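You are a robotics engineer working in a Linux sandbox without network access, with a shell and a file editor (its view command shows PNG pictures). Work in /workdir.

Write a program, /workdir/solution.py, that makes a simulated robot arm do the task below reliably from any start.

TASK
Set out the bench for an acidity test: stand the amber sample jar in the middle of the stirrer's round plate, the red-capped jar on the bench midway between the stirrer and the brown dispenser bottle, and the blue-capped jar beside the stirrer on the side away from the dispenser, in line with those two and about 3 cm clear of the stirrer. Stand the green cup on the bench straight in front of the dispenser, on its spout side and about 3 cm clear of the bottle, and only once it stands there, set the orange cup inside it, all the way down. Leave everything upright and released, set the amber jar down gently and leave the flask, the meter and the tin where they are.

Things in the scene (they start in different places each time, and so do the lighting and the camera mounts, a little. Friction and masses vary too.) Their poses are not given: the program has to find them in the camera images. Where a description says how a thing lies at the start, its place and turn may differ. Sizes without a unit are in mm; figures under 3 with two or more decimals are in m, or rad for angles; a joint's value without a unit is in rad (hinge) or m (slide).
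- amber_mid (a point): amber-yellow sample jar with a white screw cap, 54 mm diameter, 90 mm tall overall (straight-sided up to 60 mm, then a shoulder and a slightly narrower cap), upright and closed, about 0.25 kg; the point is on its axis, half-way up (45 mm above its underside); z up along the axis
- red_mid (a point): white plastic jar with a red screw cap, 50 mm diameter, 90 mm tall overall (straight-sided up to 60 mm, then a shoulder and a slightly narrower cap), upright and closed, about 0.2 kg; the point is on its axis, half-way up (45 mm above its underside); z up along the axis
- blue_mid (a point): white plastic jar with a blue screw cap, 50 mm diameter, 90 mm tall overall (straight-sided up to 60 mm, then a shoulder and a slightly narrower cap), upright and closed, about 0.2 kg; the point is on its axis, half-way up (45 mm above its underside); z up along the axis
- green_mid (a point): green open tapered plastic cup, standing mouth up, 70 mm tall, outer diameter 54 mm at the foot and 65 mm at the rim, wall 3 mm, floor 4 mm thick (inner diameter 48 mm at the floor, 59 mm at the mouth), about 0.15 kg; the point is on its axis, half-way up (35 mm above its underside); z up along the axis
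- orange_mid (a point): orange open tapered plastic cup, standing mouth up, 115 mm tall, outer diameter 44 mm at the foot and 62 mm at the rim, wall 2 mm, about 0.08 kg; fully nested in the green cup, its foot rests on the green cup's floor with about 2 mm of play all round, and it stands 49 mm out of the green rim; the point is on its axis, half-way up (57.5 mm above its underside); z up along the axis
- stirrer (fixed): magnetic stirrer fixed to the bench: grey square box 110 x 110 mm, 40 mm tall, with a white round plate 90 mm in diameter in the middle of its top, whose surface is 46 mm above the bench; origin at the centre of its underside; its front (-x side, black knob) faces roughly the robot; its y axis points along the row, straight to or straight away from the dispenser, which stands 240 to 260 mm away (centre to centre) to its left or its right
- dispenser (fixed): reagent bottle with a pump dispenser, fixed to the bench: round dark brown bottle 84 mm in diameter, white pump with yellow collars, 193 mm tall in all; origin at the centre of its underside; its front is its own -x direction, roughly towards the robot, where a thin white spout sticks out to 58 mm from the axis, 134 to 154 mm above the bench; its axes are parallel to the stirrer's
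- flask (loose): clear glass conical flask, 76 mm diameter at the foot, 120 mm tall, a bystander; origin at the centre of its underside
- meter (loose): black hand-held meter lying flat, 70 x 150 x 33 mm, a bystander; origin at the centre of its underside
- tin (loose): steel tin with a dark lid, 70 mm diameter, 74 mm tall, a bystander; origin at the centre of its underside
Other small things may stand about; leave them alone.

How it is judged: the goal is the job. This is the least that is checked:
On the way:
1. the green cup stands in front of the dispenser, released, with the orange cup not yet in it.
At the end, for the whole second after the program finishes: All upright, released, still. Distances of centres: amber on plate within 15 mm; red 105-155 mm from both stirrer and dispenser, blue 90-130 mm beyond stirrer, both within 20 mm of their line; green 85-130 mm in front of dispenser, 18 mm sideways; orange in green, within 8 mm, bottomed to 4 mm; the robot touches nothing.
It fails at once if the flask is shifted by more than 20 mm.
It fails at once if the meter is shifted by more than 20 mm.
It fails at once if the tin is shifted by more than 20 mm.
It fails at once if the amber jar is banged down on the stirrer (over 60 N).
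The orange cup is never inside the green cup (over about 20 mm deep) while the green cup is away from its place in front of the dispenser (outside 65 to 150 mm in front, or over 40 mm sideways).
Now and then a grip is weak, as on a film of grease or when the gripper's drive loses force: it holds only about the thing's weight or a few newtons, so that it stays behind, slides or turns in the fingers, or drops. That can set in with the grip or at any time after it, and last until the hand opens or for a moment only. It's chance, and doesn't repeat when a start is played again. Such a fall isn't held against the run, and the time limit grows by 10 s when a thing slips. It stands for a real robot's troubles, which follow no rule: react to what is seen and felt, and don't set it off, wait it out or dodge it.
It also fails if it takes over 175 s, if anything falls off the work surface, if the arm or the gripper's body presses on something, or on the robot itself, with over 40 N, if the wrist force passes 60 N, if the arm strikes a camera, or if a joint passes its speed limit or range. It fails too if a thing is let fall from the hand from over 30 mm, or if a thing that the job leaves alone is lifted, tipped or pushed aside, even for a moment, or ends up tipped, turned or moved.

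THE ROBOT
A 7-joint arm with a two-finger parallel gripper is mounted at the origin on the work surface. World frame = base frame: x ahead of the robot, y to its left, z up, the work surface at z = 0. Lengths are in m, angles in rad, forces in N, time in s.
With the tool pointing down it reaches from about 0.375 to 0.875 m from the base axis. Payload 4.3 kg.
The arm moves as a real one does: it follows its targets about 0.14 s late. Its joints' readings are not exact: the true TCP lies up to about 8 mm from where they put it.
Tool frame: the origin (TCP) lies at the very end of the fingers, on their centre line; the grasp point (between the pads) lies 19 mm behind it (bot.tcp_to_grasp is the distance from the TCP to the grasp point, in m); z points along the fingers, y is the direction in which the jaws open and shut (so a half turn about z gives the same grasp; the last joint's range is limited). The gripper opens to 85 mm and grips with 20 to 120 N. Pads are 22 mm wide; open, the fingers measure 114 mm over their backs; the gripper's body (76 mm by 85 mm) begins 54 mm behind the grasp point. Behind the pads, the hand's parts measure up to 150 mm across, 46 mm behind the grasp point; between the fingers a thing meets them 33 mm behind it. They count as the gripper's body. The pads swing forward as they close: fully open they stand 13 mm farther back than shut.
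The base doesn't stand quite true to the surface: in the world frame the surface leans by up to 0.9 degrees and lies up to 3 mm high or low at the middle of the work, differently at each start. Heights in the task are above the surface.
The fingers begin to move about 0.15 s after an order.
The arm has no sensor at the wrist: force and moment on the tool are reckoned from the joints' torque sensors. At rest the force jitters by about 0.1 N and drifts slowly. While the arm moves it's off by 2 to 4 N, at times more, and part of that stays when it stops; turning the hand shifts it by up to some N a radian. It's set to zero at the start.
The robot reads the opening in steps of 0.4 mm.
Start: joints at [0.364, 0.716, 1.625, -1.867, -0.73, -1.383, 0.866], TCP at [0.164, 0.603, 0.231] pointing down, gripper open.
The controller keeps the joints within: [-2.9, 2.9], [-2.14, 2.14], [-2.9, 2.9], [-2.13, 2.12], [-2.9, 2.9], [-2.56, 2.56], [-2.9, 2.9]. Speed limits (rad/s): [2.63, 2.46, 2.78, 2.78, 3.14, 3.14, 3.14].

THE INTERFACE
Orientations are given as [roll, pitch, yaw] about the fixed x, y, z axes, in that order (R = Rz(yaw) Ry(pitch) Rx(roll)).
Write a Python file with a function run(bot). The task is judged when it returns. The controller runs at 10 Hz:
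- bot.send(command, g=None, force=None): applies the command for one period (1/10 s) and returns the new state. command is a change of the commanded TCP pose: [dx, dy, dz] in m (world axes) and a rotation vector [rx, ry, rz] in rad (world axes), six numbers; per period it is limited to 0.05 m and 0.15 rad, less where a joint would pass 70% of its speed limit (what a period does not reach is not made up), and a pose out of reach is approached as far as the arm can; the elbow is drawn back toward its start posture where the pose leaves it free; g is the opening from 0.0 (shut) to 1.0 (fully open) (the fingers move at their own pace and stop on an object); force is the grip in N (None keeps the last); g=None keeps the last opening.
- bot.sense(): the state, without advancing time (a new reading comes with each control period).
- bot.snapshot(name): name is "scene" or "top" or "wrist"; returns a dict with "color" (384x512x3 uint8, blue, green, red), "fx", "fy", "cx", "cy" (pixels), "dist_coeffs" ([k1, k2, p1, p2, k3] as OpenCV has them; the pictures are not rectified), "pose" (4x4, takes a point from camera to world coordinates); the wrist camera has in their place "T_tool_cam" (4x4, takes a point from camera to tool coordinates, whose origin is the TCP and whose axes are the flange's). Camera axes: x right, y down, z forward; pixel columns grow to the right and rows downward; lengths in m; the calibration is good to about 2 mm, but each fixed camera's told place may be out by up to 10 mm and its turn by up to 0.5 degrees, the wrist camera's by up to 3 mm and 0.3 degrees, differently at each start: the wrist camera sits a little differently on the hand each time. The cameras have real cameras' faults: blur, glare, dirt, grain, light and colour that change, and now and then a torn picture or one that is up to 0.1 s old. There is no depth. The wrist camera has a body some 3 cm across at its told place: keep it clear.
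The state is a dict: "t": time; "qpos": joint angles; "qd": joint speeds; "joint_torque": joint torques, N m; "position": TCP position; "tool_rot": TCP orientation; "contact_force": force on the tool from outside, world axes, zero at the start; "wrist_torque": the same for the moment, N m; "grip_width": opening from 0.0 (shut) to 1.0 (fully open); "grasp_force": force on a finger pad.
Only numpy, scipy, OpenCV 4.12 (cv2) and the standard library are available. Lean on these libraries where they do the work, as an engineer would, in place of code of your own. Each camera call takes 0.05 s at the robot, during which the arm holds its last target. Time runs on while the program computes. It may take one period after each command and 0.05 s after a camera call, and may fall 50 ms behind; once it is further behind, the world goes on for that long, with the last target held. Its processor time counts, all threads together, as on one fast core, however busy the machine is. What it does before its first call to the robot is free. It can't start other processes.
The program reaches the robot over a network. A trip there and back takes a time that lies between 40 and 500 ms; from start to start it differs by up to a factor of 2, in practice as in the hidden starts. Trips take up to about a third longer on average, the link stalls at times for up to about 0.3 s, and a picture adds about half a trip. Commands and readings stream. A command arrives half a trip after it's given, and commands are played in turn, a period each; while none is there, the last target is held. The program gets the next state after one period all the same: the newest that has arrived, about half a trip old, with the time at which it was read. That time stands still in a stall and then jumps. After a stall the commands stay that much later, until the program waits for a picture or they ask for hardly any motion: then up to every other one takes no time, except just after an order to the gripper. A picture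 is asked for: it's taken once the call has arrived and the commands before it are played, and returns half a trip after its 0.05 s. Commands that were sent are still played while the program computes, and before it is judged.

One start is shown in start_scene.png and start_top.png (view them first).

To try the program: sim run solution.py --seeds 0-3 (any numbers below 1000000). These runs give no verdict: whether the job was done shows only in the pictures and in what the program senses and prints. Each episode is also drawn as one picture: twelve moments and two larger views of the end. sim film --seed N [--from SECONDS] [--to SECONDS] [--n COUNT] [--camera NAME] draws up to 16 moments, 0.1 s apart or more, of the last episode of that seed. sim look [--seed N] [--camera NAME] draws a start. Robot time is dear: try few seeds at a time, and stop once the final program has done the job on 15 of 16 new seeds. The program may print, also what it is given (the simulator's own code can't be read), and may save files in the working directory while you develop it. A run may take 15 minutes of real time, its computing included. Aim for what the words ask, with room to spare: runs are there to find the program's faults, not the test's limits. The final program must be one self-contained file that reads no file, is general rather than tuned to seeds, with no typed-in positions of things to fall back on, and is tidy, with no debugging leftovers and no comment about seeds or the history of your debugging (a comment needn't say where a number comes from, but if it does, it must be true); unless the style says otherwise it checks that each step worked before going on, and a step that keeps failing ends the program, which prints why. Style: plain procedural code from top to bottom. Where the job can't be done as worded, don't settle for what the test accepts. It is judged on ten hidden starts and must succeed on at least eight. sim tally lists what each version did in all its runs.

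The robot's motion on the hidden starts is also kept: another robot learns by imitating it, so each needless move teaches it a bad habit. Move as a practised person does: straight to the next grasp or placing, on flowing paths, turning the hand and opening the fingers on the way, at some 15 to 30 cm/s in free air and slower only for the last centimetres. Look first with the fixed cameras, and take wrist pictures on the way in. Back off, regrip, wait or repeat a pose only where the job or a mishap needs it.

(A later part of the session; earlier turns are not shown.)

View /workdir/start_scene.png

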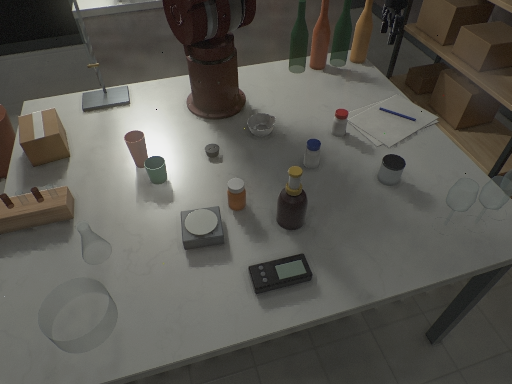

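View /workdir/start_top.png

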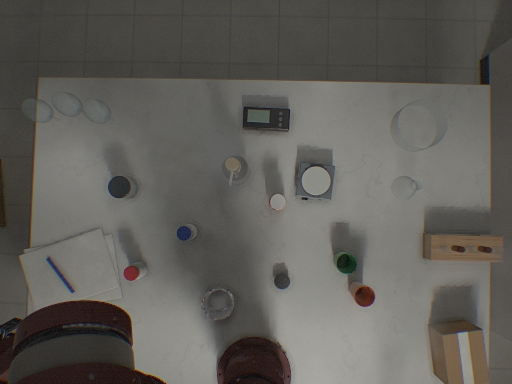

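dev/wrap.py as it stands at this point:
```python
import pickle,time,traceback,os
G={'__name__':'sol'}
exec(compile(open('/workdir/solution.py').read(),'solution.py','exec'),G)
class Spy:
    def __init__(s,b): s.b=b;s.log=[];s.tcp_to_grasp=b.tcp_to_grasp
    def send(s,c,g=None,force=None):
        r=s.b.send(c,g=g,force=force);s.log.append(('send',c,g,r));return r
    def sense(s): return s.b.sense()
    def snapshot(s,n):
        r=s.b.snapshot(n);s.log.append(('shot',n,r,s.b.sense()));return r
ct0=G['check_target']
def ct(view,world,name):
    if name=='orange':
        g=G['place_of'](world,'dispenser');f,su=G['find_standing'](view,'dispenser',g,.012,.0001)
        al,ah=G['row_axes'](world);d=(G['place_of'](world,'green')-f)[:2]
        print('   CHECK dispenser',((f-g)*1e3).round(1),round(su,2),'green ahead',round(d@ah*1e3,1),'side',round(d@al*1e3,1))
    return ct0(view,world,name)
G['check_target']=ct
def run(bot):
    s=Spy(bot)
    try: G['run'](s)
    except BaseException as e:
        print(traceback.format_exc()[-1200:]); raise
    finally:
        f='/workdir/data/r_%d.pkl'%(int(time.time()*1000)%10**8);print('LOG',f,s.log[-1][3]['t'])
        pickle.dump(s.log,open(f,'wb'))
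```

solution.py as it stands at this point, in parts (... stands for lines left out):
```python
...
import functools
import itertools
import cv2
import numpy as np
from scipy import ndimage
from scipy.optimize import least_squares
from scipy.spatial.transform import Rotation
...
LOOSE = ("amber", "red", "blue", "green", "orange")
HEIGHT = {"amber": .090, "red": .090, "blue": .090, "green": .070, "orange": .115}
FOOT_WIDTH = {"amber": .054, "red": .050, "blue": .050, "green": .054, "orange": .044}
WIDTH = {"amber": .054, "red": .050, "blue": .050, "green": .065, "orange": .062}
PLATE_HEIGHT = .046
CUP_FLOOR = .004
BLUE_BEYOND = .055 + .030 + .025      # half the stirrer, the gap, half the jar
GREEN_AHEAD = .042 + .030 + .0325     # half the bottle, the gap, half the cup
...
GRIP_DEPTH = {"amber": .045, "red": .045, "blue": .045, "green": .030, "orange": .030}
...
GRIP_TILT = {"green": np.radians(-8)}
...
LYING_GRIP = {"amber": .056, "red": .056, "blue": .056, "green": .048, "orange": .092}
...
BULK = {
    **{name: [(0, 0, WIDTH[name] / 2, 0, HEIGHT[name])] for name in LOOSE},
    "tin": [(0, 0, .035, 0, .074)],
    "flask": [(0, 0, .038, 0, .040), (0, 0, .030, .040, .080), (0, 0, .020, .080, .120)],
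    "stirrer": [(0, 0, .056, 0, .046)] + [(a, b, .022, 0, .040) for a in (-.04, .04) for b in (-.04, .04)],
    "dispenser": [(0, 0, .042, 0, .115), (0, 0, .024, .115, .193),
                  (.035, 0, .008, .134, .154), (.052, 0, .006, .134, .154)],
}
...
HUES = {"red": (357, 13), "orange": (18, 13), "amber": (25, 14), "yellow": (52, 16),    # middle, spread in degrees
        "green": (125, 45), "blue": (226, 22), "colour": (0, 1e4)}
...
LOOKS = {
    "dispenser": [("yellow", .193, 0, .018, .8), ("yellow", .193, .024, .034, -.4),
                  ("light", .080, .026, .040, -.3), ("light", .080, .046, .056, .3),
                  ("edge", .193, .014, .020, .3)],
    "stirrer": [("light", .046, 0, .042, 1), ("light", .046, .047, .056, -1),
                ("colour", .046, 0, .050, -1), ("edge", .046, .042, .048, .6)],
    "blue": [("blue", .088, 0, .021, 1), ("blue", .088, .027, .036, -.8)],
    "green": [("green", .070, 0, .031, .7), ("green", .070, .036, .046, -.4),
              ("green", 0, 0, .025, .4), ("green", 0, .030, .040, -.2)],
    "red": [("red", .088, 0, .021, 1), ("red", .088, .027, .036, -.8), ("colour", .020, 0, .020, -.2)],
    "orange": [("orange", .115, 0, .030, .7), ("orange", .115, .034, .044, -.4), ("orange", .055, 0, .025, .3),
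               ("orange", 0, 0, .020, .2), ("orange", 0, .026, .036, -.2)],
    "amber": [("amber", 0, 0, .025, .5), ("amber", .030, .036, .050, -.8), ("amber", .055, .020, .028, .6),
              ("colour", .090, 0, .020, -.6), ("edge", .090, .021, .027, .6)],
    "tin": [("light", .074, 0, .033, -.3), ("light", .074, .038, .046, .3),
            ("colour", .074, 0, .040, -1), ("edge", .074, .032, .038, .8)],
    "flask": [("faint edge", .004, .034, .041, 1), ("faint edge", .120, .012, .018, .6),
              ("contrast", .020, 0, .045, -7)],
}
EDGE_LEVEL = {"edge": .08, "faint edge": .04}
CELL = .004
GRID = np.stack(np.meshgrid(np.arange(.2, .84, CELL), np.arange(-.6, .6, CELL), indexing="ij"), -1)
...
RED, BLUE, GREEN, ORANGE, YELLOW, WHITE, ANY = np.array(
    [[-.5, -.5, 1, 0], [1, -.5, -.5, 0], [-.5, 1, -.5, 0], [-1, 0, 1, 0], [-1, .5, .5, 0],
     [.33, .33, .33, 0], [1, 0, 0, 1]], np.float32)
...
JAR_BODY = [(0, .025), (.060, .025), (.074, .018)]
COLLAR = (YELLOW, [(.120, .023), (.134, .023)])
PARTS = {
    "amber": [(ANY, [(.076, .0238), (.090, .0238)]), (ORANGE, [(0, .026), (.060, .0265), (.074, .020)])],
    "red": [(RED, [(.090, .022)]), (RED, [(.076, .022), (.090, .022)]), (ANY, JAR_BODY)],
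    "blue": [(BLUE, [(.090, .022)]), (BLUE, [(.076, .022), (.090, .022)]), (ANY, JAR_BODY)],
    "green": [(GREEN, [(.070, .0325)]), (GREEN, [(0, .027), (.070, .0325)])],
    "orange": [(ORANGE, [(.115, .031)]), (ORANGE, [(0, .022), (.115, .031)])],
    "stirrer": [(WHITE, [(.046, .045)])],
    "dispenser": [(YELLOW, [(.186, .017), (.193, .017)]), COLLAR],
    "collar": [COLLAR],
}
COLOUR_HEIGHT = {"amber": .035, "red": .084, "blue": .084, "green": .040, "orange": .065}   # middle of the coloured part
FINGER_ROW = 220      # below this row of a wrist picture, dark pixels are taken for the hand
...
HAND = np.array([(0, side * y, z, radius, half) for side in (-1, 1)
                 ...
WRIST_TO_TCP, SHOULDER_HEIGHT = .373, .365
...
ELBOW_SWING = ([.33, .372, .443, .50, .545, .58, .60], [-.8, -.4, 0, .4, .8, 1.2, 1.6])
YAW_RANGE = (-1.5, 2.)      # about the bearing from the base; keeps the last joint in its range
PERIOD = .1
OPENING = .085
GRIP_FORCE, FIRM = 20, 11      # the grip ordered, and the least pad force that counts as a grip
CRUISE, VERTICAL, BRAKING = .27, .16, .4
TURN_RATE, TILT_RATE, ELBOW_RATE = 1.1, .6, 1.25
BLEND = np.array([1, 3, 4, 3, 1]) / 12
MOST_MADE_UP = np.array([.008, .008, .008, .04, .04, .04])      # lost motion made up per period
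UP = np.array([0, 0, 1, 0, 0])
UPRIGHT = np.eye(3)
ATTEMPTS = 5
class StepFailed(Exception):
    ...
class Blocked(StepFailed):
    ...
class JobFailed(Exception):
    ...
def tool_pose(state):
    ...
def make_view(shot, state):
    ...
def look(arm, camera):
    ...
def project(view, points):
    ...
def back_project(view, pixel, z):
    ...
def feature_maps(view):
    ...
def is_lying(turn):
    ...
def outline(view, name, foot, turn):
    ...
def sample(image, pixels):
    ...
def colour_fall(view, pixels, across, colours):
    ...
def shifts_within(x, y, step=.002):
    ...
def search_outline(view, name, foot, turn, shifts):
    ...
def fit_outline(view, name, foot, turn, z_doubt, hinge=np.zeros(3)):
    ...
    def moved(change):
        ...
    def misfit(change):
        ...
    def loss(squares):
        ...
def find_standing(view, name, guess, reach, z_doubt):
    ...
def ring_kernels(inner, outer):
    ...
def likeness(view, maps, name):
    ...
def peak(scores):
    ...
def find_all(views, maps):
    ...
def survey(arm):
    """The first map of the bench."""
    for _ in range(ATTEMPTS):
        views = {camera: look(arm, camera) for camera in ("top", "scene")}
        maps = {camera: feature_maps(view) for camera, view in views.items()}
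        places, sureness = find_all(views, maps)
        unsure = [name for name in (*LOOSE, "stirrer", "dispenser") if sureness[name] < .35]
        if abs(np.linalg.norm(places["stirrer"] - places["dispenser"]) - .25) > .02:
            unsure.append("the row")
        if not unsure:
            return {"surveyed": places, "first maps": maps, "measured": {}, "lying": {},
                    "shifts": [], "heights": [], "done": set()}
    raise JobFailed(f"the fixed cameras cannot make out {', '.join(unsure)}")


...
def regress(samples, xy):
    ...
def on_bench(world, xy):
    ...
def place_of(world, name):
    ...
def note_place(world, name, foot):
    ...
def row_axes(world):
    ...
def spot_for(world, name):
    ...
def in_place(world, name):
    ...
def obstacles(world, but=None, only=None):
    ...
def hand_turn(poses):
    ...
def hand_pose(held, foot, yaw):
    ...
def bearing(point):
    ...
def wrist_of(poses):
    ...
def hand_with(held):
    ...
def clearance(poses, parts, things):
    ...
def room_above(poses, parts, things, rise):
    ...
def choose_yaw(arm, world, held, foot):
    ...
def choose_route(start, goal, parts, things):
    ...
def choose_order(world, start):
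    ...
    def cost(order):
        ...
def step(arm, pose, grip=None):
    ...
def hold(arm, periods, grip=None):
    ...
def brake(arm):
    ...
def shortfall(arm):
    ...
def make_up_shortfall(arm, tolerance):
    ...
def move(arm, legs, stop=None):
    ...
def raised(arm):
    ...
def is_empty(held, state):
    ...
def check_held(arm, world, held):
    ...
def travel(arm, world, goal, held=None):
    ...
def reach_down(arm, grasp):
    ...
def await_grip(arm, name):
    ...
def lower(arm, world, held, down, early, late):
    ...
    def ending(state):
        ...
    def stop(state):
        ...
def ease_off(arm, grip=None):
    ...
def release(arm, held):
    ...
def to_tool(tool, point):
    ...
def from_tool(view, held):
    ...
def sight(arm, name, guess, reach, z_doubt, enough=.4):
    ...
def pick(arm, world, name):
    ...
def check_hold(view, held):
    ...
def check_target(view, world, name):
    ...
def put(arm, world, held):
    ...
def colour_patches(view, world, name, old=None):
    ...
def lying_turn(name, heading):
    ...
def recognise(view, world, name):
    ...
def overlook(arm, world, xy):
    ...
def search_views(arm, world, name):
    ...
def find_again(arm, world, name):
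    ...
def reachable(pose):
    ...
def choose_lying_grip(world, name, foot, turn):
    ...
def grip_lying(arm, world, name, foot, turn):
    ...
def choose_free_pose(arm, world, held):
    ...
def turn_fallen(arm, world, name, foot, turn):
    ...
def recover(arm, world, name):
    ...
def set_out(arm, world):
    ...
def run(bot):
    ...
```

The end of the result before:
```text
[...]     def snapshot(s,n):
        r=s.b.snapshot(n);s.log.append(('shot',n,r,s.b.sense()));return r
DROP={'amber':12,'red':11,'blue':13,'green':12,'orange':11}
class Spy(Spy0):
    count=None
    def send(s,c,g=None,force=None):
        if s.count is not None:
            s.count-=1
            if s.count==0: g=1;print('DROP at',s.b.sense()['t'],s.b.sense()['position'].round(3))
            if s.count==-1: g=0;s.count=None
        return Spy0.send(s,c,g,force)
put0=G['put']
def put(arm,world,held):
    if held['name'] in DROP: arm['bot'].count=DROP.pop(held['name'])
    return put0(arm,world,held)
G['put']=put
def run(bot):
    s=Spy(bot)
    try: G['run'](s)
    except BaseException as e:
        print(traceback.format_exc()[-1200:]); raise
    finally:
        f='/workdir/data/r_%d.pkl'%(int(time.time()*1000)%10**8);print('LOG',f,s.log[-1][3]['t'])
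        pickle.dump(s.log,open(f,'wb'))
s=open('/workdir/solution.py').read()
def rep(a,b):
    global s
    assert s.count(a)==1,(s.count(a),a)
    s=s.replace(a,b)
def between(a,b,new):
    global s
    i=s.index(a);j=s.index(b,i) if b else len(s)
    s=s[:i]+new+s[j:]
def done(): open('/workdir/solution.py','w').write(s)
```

```bash
cd /workdir && sed -i 's/if sureness\[name\] < .35\]/if sureness[name] < .2]/' solution.py && grep -n "sureness\[name\]" solution.py && sim run dev/wrap.py --seeds 105,109,123,121 2>&1 | cut -c1-170 | tail -190
```

```text
348:        unsure = [name for name in (*LOOSE, "stirrer", "dispenser") if sureness[name] < .2]
       sight amber [628. 219.  49.] [-0.1  0.3 -0.2] 0.75
       placed amber [-0.2  0.4 -0.2]
       sight blue [494. -51.   3.] [ 4.2 -4.9  0.8] 0.67
       near [-0.6 -0.3  0.2] 0.58 z 4.3 pred [3.4 3.6]
       grip 14.5 48.9 18.2 [-0.5  0.2 -0.9  0.9  1.3 -0.6]
       in hand 1.0 [-0.  3.  1.]
       stirrer [11.4  7.3 -0.8] 0.16
       lower 19.7 touch [-0.5  0.4  0.3] early 2.6 [0.  0.1 0.2 7.7] yaw 1.61
       sight blue [627. 329.   3.] [-0.6  0.3  0.7] 0.62
       placed blue [-1.1  0.7  0.5]
       sight green [ 425. -271.    5.] [ 0.  -3.5  0.1] 0.9
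       near [-0.6  0.2 -1.4] 0.65 z 3.4 pred [4.7 2. ]
       grip 25.6 63.4 14.9 [ 0.4  0.  -1.1  1.4 -0.4 -0.4]
       in hand -2.0 [ 0.3  2.  -2. ]
       collar [ 3.5 -0.4 -0. ] 0.48
       lower 30.0 touch [-0.2  0.3 -0.4] early 2.2 [ 0.1  0.1  0.7 10.9] yaw 0.29
       sight green [528. -43.   4.] [-0.2 -0.1  0.5] 0.65
       placed green [-0.3  0.2  0.6]
       sight red [ 506. -410.    4.] [-2.3 -3.1  0.5] 0.71
       near [ 0.1 -0.5  0.7] 0.61 z 4.9 pred [3.7 1.6]
       grip 34.9 48.5 21.3 [ 0.7  0.9 -0.7  1.5 -0.5  2.4]
       in hand 0.0 [-0.  2. -0.]
       stirrer [-0.  -2.5  0.4] 0.64
       lower 41.3 touch [ 0.6  1.3 -0.9] early 2.3 [-0.1  0.1  0.  12. ] yaw 0.89
       sight red [631.  88.   4.] [ 0.4 -0.  -0.6] 0.6
       placed red [ 1.   1.4 -0.2]
       sight orange [430. 294.   3.] [-1.5  3.4  0.8] 0.9
       near [-0.2 -0.8  0.3] 0.8 z 4.3 pred [3.2 1.4]
       grip 45.8 59.8 17.9 [-1.6 -1.3 -1.2 -3.9  1.2 -0.9]
       in hand 2.0 [0.7 1.7 0.4]
       CHECK dispenser [-0.8  0.3 -0. ] 0.56 green ahead 104.0 side -0.1
       green [ 2.   1.1 -0. ] 0.58
       lower 50.7 touch [-0.9 -0.   0. ] early 2.4 [0.2 0.3 0.7 8.9] yaw 0.79
       sight orange [529. -42.   8.] [-1.   1.5 -0.5] 0.57
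       placed orange [-2.   1.4 -0.5]
    The bench is set out.
    LOG /workdir/data/r_18696289.pkl 52.0667
seed 109: ran (51.57 s, 0.63 s of it while the program computed)
  peaks (forces smoothed over 0.04 s; joint_speed as a share of its limit): {'wrist_N': 39.26, 'joint_speed': 0.64}
  printed:
       sight green [387. 366.   0.] [ 8.3 26.8 -3.2] 1.0
       near [-1.  -0.9 -0.3] 0.58 z -3.5 pred [0. 6.]
       grip 5.1 63.4 15.2 [-1.6 -1.2 -1.6 -2.4  2.3  1.2]
       in hand 0.0 [-0.  4. -0.]
       collar [  8.  -13.8   0. ] 0.28
       lower 9.1 touch [-0.7 -0.6  4. ] early 5.5 [-0.1  0.6  1.4 23.2] yaw 0.26
       sight green [586. 218.  -3.] [1.3 0.4 4.4] 0.62
       placed green [ 0.6 -0.   0.7]
       sight blue [550. 385.  -2.] [-0.4 -0.4  0.1] 0.72
       near [0.  0.1 0. ] 0.61 z -1.4 pred [-1.6  1.3]
       grip 13.4 48.5 21.0 [ 0.9  1.4 -0.7  0.4 -2.   0.2]
       in hand 1.0 [0. 3. 1.]
       stirrer [-3.2  4.7  2.4] 0.7
       lower 18.9 touch [-0.7  1.   0.8] early 3.7 [-0.1 -0.2 -0.2 10.8] yaw 1.4
       sight blue [ 675. -148.    6.] [-0.4  2.7  1.3] 0.56
       placed blue [-1.2  3.7  0.6]
       sight red [ 493. -412.    8.] [-0.5 -5.6 -1.8] 0.67
       near [-0.5  1.4  1.3] 0.52 z 7.1 pred [7.6 2.8]
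       grip 23.8 48.9 19.0 [ 0.3 -0.6 -0.  -0.2 -1.3 -1.4]
       in hand -0.0 [-0.  2. -0.]
       stirrer [-26.3 -16.1  -0.4] 0.06
       lower 29.8 touch [-0.3  0.1 -1.8] early 2.4 [0.1 0.1 0.1 9. ] yaw 1.0
       sight red [685.  88.   3.] [ 0.4  0.3 -0.6] 0.56
       placed red [0.1 0.4 0.2]
       sight amber [553.  26.   3.] [ 2.2  0.3 -0.1] 0.8
       near [-1.1 -2.8 -1.6] 0.61 z 0.8 pred [2.5 0.8]
       grip 34.0 52.5 18.9 [-1.3  0.6 -1.4 -0.1  2.6  1. ]
       in hand 1.0 [0. 1. 1.]
       stirrer [ 1.5 -2.   0.8] 0.67
       lower 38.4 touch [-1.6  0.4 -1.6] early 1.9 [-0.1 -0.1  1.9 11.5] yaw 0.55
       sight amber [679. -41.  50.] [ 0.1  0.6 -1.7] 0.56
       placed amber [-1.7  1.  -1.7]
       sight orange [ 377. -241.    4.] [ 2.  -8.2  2. ] 0.79
       near [-0.4  0.2 -0.2] 0.67 z 5.6 pred [3.9 1.3]
       grip 43.4 59.8 19.3 [ 0.6  0.3 -1.3  1.  -0.6 -0.6]
       in hand 0.0 [ 0.8  2.4 -0.7]
       CHECK dispenser [ 0.1  0.9 -0. ] 0.59 green ahead 103.9 side 0.9
       green [ 1.6  0.8 -0. ] 0.56
       shortfall [ 3.  -3.9 -2.1 -4.2 -1.5 -3.6]
       shortfall [ 2.9 -3.2 -1.7 -3.2 -1.8 -5.4]
       lower 48.9 touch [-0.8  1.1  0.1] early 1.9 [-0.   0.2  0.3  9.2] yaw 0.55
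       sight orange [588. 220.   5.] [-1.3 -0.5 -0. ] 0.57
       placed orange [-2.3  0.8 -0. ]
    The bench is set out.
    LOG /workdir/data/r_18696292.pkl 50.2
seed 123: ran (54.23 s, 0.75 s of it while the program computed)
  peaks (forces smoothed over 0.04 s; joint_speed as a share of its limit): {'wrist_N': 28.49, 'joint_speed': 0.64}
  printed:
       sight amber [459. -14.   0.] [ 1.1 -6.4  5.3] 0.83
       near [-0.5  0.1 -0.2] 0.69 z 5.1 pred [0. 6.]
       grip 6.5 52.5 17.2 [-0.8 -0.1 -1.3  0.   2.  -0. ]
       in hand 1.0 [-0. -0.  1.]
       stirrer [-2.5 -1.6 -2.1] 0.67
       lower 11.4 touch [-0.7  0.2  0.2] early 3.0 [-0.1 -0.1 -0.1  7.2] yaw 1.31
       sight amber [ 688. -170.   49.] [-0.4  0.2 -0.5] 0.68
       placed amber [-1.2  0.4 -0.5]
       sight green [ 520. -255.    4.] [-0.5 -6.2 -1.6] 0.88
       near [-0.3 -0.4 -1.4] 0.71 z 0.8 pred [3.9 2.1]
       grip 15.9 63.4 15.7 [ 0.5  0.4 -1.1  1.2 -1.2 -0.2]
       in hand -2.0 [ 0.3 -1.  -2. ]
       collar [ 5.1 -1.7 -0. ] 0.5
       lower 21.6 touch [ 0.   0.4 -1.9] early 3.6 [-0.1  0.   1.7 10.7] yaw 0.26
       sight green [611.  82.   6.] [-0.5 -0.5 -1.5] 0.67
       placed green [-0.4 -0.1 -0. ]
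       sight orange [406. 273.   6.] [-3.3  7.6  1.4] 0.88
       near [-0.8 -0.4  0.1] 0.77 z 7.9 pred [6.5 2.2]
       grip 26.2 61.6 16.5 [-0.7 -0.2 -1.4 -2.   2.7  1.1]
       in hand 2.0 [ 1.5 -1.6  0.2]
       CHECK dispenser [-4.5  1.6  0. ] 0.7 green ahead 100.3 side 1.3
       green [ 0.8  0.2 -0. ] 0.51
       lower 30.7 touch [-0.6  0.7  1.3] early 2.8 [-0.1  0.2  0.4  5.1] yaw 0.26
       sight orange [610.  83.   8.] [ 0.2 -1.1  1.3] 0.67
       placed orange [-0.5 -0.4  1.3]
       sight blue [545. 293.   7.] [-0.3 -0.2 -0.2] 0.78
       near [-0.2 -2.7 -0.2] 0.58 z 6.6 pred [6.9 1.1]
       grip 35.2 48.5 20.2 [ 0.7 -0.1 -0.7  0.6 -1.4 -0.7]
       in hand 1.0 [ 0. -4.  1.]
       stirrer [-0.  -0.5  1. ] 0.64
       lower 41.1 touch [-0.1  0.1  0.9] early 2.5 [ 0.2  0.  -0.1  3.6] yaw 1.36
       sight blue [ 680. -280.    1.] [-1.   0.9  0.5] 0.66
       placed blue [-1.1  1.   0.1]
       sight red [ 383. -296.    2.] [0.2 0.3 1. ] 0.72
       near [-0.2  1.3  1.4] 0.54 z 4.2 pred [1.9 1.4]
       grip 46.4 48.5 19.0 [-1.   0.8 -1.1  2.   1.9 -0.1]
       in hand -2.0 [-0.  0. -2.]
       stirrer [ -7.3 -22.6  -0. ] 0.03
       lower 51.2 touch [-1.2  1.1  1. ] early 2.2 [-0.3 -0.1 -0.   7.5] yaw 1.93
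       sight red [700. -47.   3.] [ 0.2 -0.4  0.8] 0.5
       placed red [-1.1  0.7  0.4]
    The bench is set out.
    LOG /workdir/data/r_18702066.pkl 52.8083
seed 121: ran (53.28 s, 0.83 s of it while the program computed)
  peaks (forces smoothed over 0.04 s; joint_speed as a share of its limit): {'wrist_N': 32.85, 'joint_speed': 0.56}
  printed:
       sight amber [527. 365.   0.] [12.1 14.6  2.2] 0.58
       near [ 0.1 -0.7  1.3] 0.73 z 3.4 pred [0. 6.]
       grip 5.5 52.5 18.2 [-0.3 -0.3 -0.6 -0.2  0.5  0.2]
       in hand 1.0 [0. 1. 1.]
       stirrer [ 4.8 -0.2 -0.4] 0.67
       lower 10.9 touch [-0.2  0.  -1. ] early 3.1 [-0.   0.   0.3 11. ] yaw 1.31
       sight amber [610.  20.  49.] [-0.3  1.  -0.1] 0.68
       placed amber [-0.6  1.  -0.1]
       sight green [ 535. -347.    3.] [  1.6 -10.7  -1.9] 0.9
       near [1.4 0.5 0.9] 0.65 z 1.7 pred [2.7 3.6]
       grip 16.3 64.5 17.0 [-1.5 -0.6 -0.8 -1.   3.3 -0.5]
       in hand -2.0 [ 0.3  0.  -2. ]
       collar [ 4.3  0.6 -0. ] 0.41
       lower 20.2 touch [-1.4 -0.9  0.4] early 2.5 [ 0.  -0.   0.   5.4] yaw 0.32
       sight green [ 514. -233.    2.] [-1.2 -1.1 -0.9] 0.62
       placed green [-2.7 -2.1 -1.1]
       sight red [ 317. -346.    2.] [-2.4 -3.7 -0.4] 0.77
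       near [-0.1  0.4 -0.1] 0.67 z 1.4 pred [1.9 2.3]
       grip 24.7 48.5 19.8 [ 1.7  1.  -0.9  2.2 -3.  -0.2]
       in hand -1.0 [-0.  2. -1.]
       stirrer [ 0.6 -2.6  0.1] 0.56
       lower 29.8 touch [0.1 0.4 0.1] early 2.3 [ 0.1  0.4  0.5 13.8] yaw 1.08
       sight red [ 616. -107.    3.] [-0.7  0.2 -0.8] 0.63
       placed red [-0.7  0.6 -0.8]
       sight blue [454. -80.   2.] [ 1.7  1.5 -0.9] 0.75
       near [-1.4 -0.7 -0.1] 0.59 z 1.5 pred [2.5 0.9]
       grip 34.5 48.5 18.0 [-2.  -0.  -1.3  0.   2.6  0.6]
       in hand 3.0 [0. 3. 3.]
       stirrer [4.  5.7 3. ] 0.19
       shortfall [ 10.   -3.1   0.9   2.3 -11.8  -8.6]
       shortfall [ 8.4 -2.8  0.5  1.6 -9.8 -9.6]
       shortfall [  7.8  -0.5   1.2   2.8 -10.3  -2.9]
       owed [ 4.6  1.5  0.5  5.3 -6.8  2.1]
       lower 39.6 touch [2.6 1.8 0. ] early 4.2 [-0.2 -0.4 -0.4  6.6] yaw 1.46
       sight blue [612. 129.   3.] [ 0.2  1.  -0.3] 0.64
       placed blue [ 2.9  3.  -0.3]
       sight orange [404. 177.   2.] [ 0.2  4.1 -0.2] 0.8
       near [-0.4 -0.2  0.3] 0.74 z 2.6 pred [2.5 1.2]
       grip 44.2 61.2 16.8 [-5.  -3.  -2.5 -6.8  7.7 -2.1]
       in hand 4.1 [0.  5.1 4. ]
       CHECK dispenser [-1.7  0.6  0. ] 0.5 green ahead 105.5 side -2.7
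       green [1.  0.7 0. ] 0.53
       shortfall [ 11.3  -5.3   4.6  -7.6 -19.3  -5.9]
       shortfall [ 10.1  -4.8   3.6  -6.7 -17.4  -7.2]
       shortfall [ 10.3  -2.4   3.1  -4.5 -17.3  -0.8]
       owed [  7.4   0.7   1.5  -0.2 -13.1   2.4]
       lower 50.5 touch [ 4.9 -0.7  0.1] early 5.1 [ 0.3  0.3  1.1 15.7] yaw 0.95
       sight orange [ 520. -234.    5.] [-2.5  2.6  0.6] 0.58
       placed orange [3.1 1.8 0.6]
    The bench is set out.
    LOG /workdir/data/r_18698353.pkl 51.9
seed 105 drawn, picture: /workdir/pics/film_86_105.png
seed 109 drawn, picture: /workdir/pics/film_86_109.png
seed 121 drawn, picture: /workdir/pics/film_86_121.png
seed 123 drawn, picture: /workdir/pics/film_86_123.png
4 run
```

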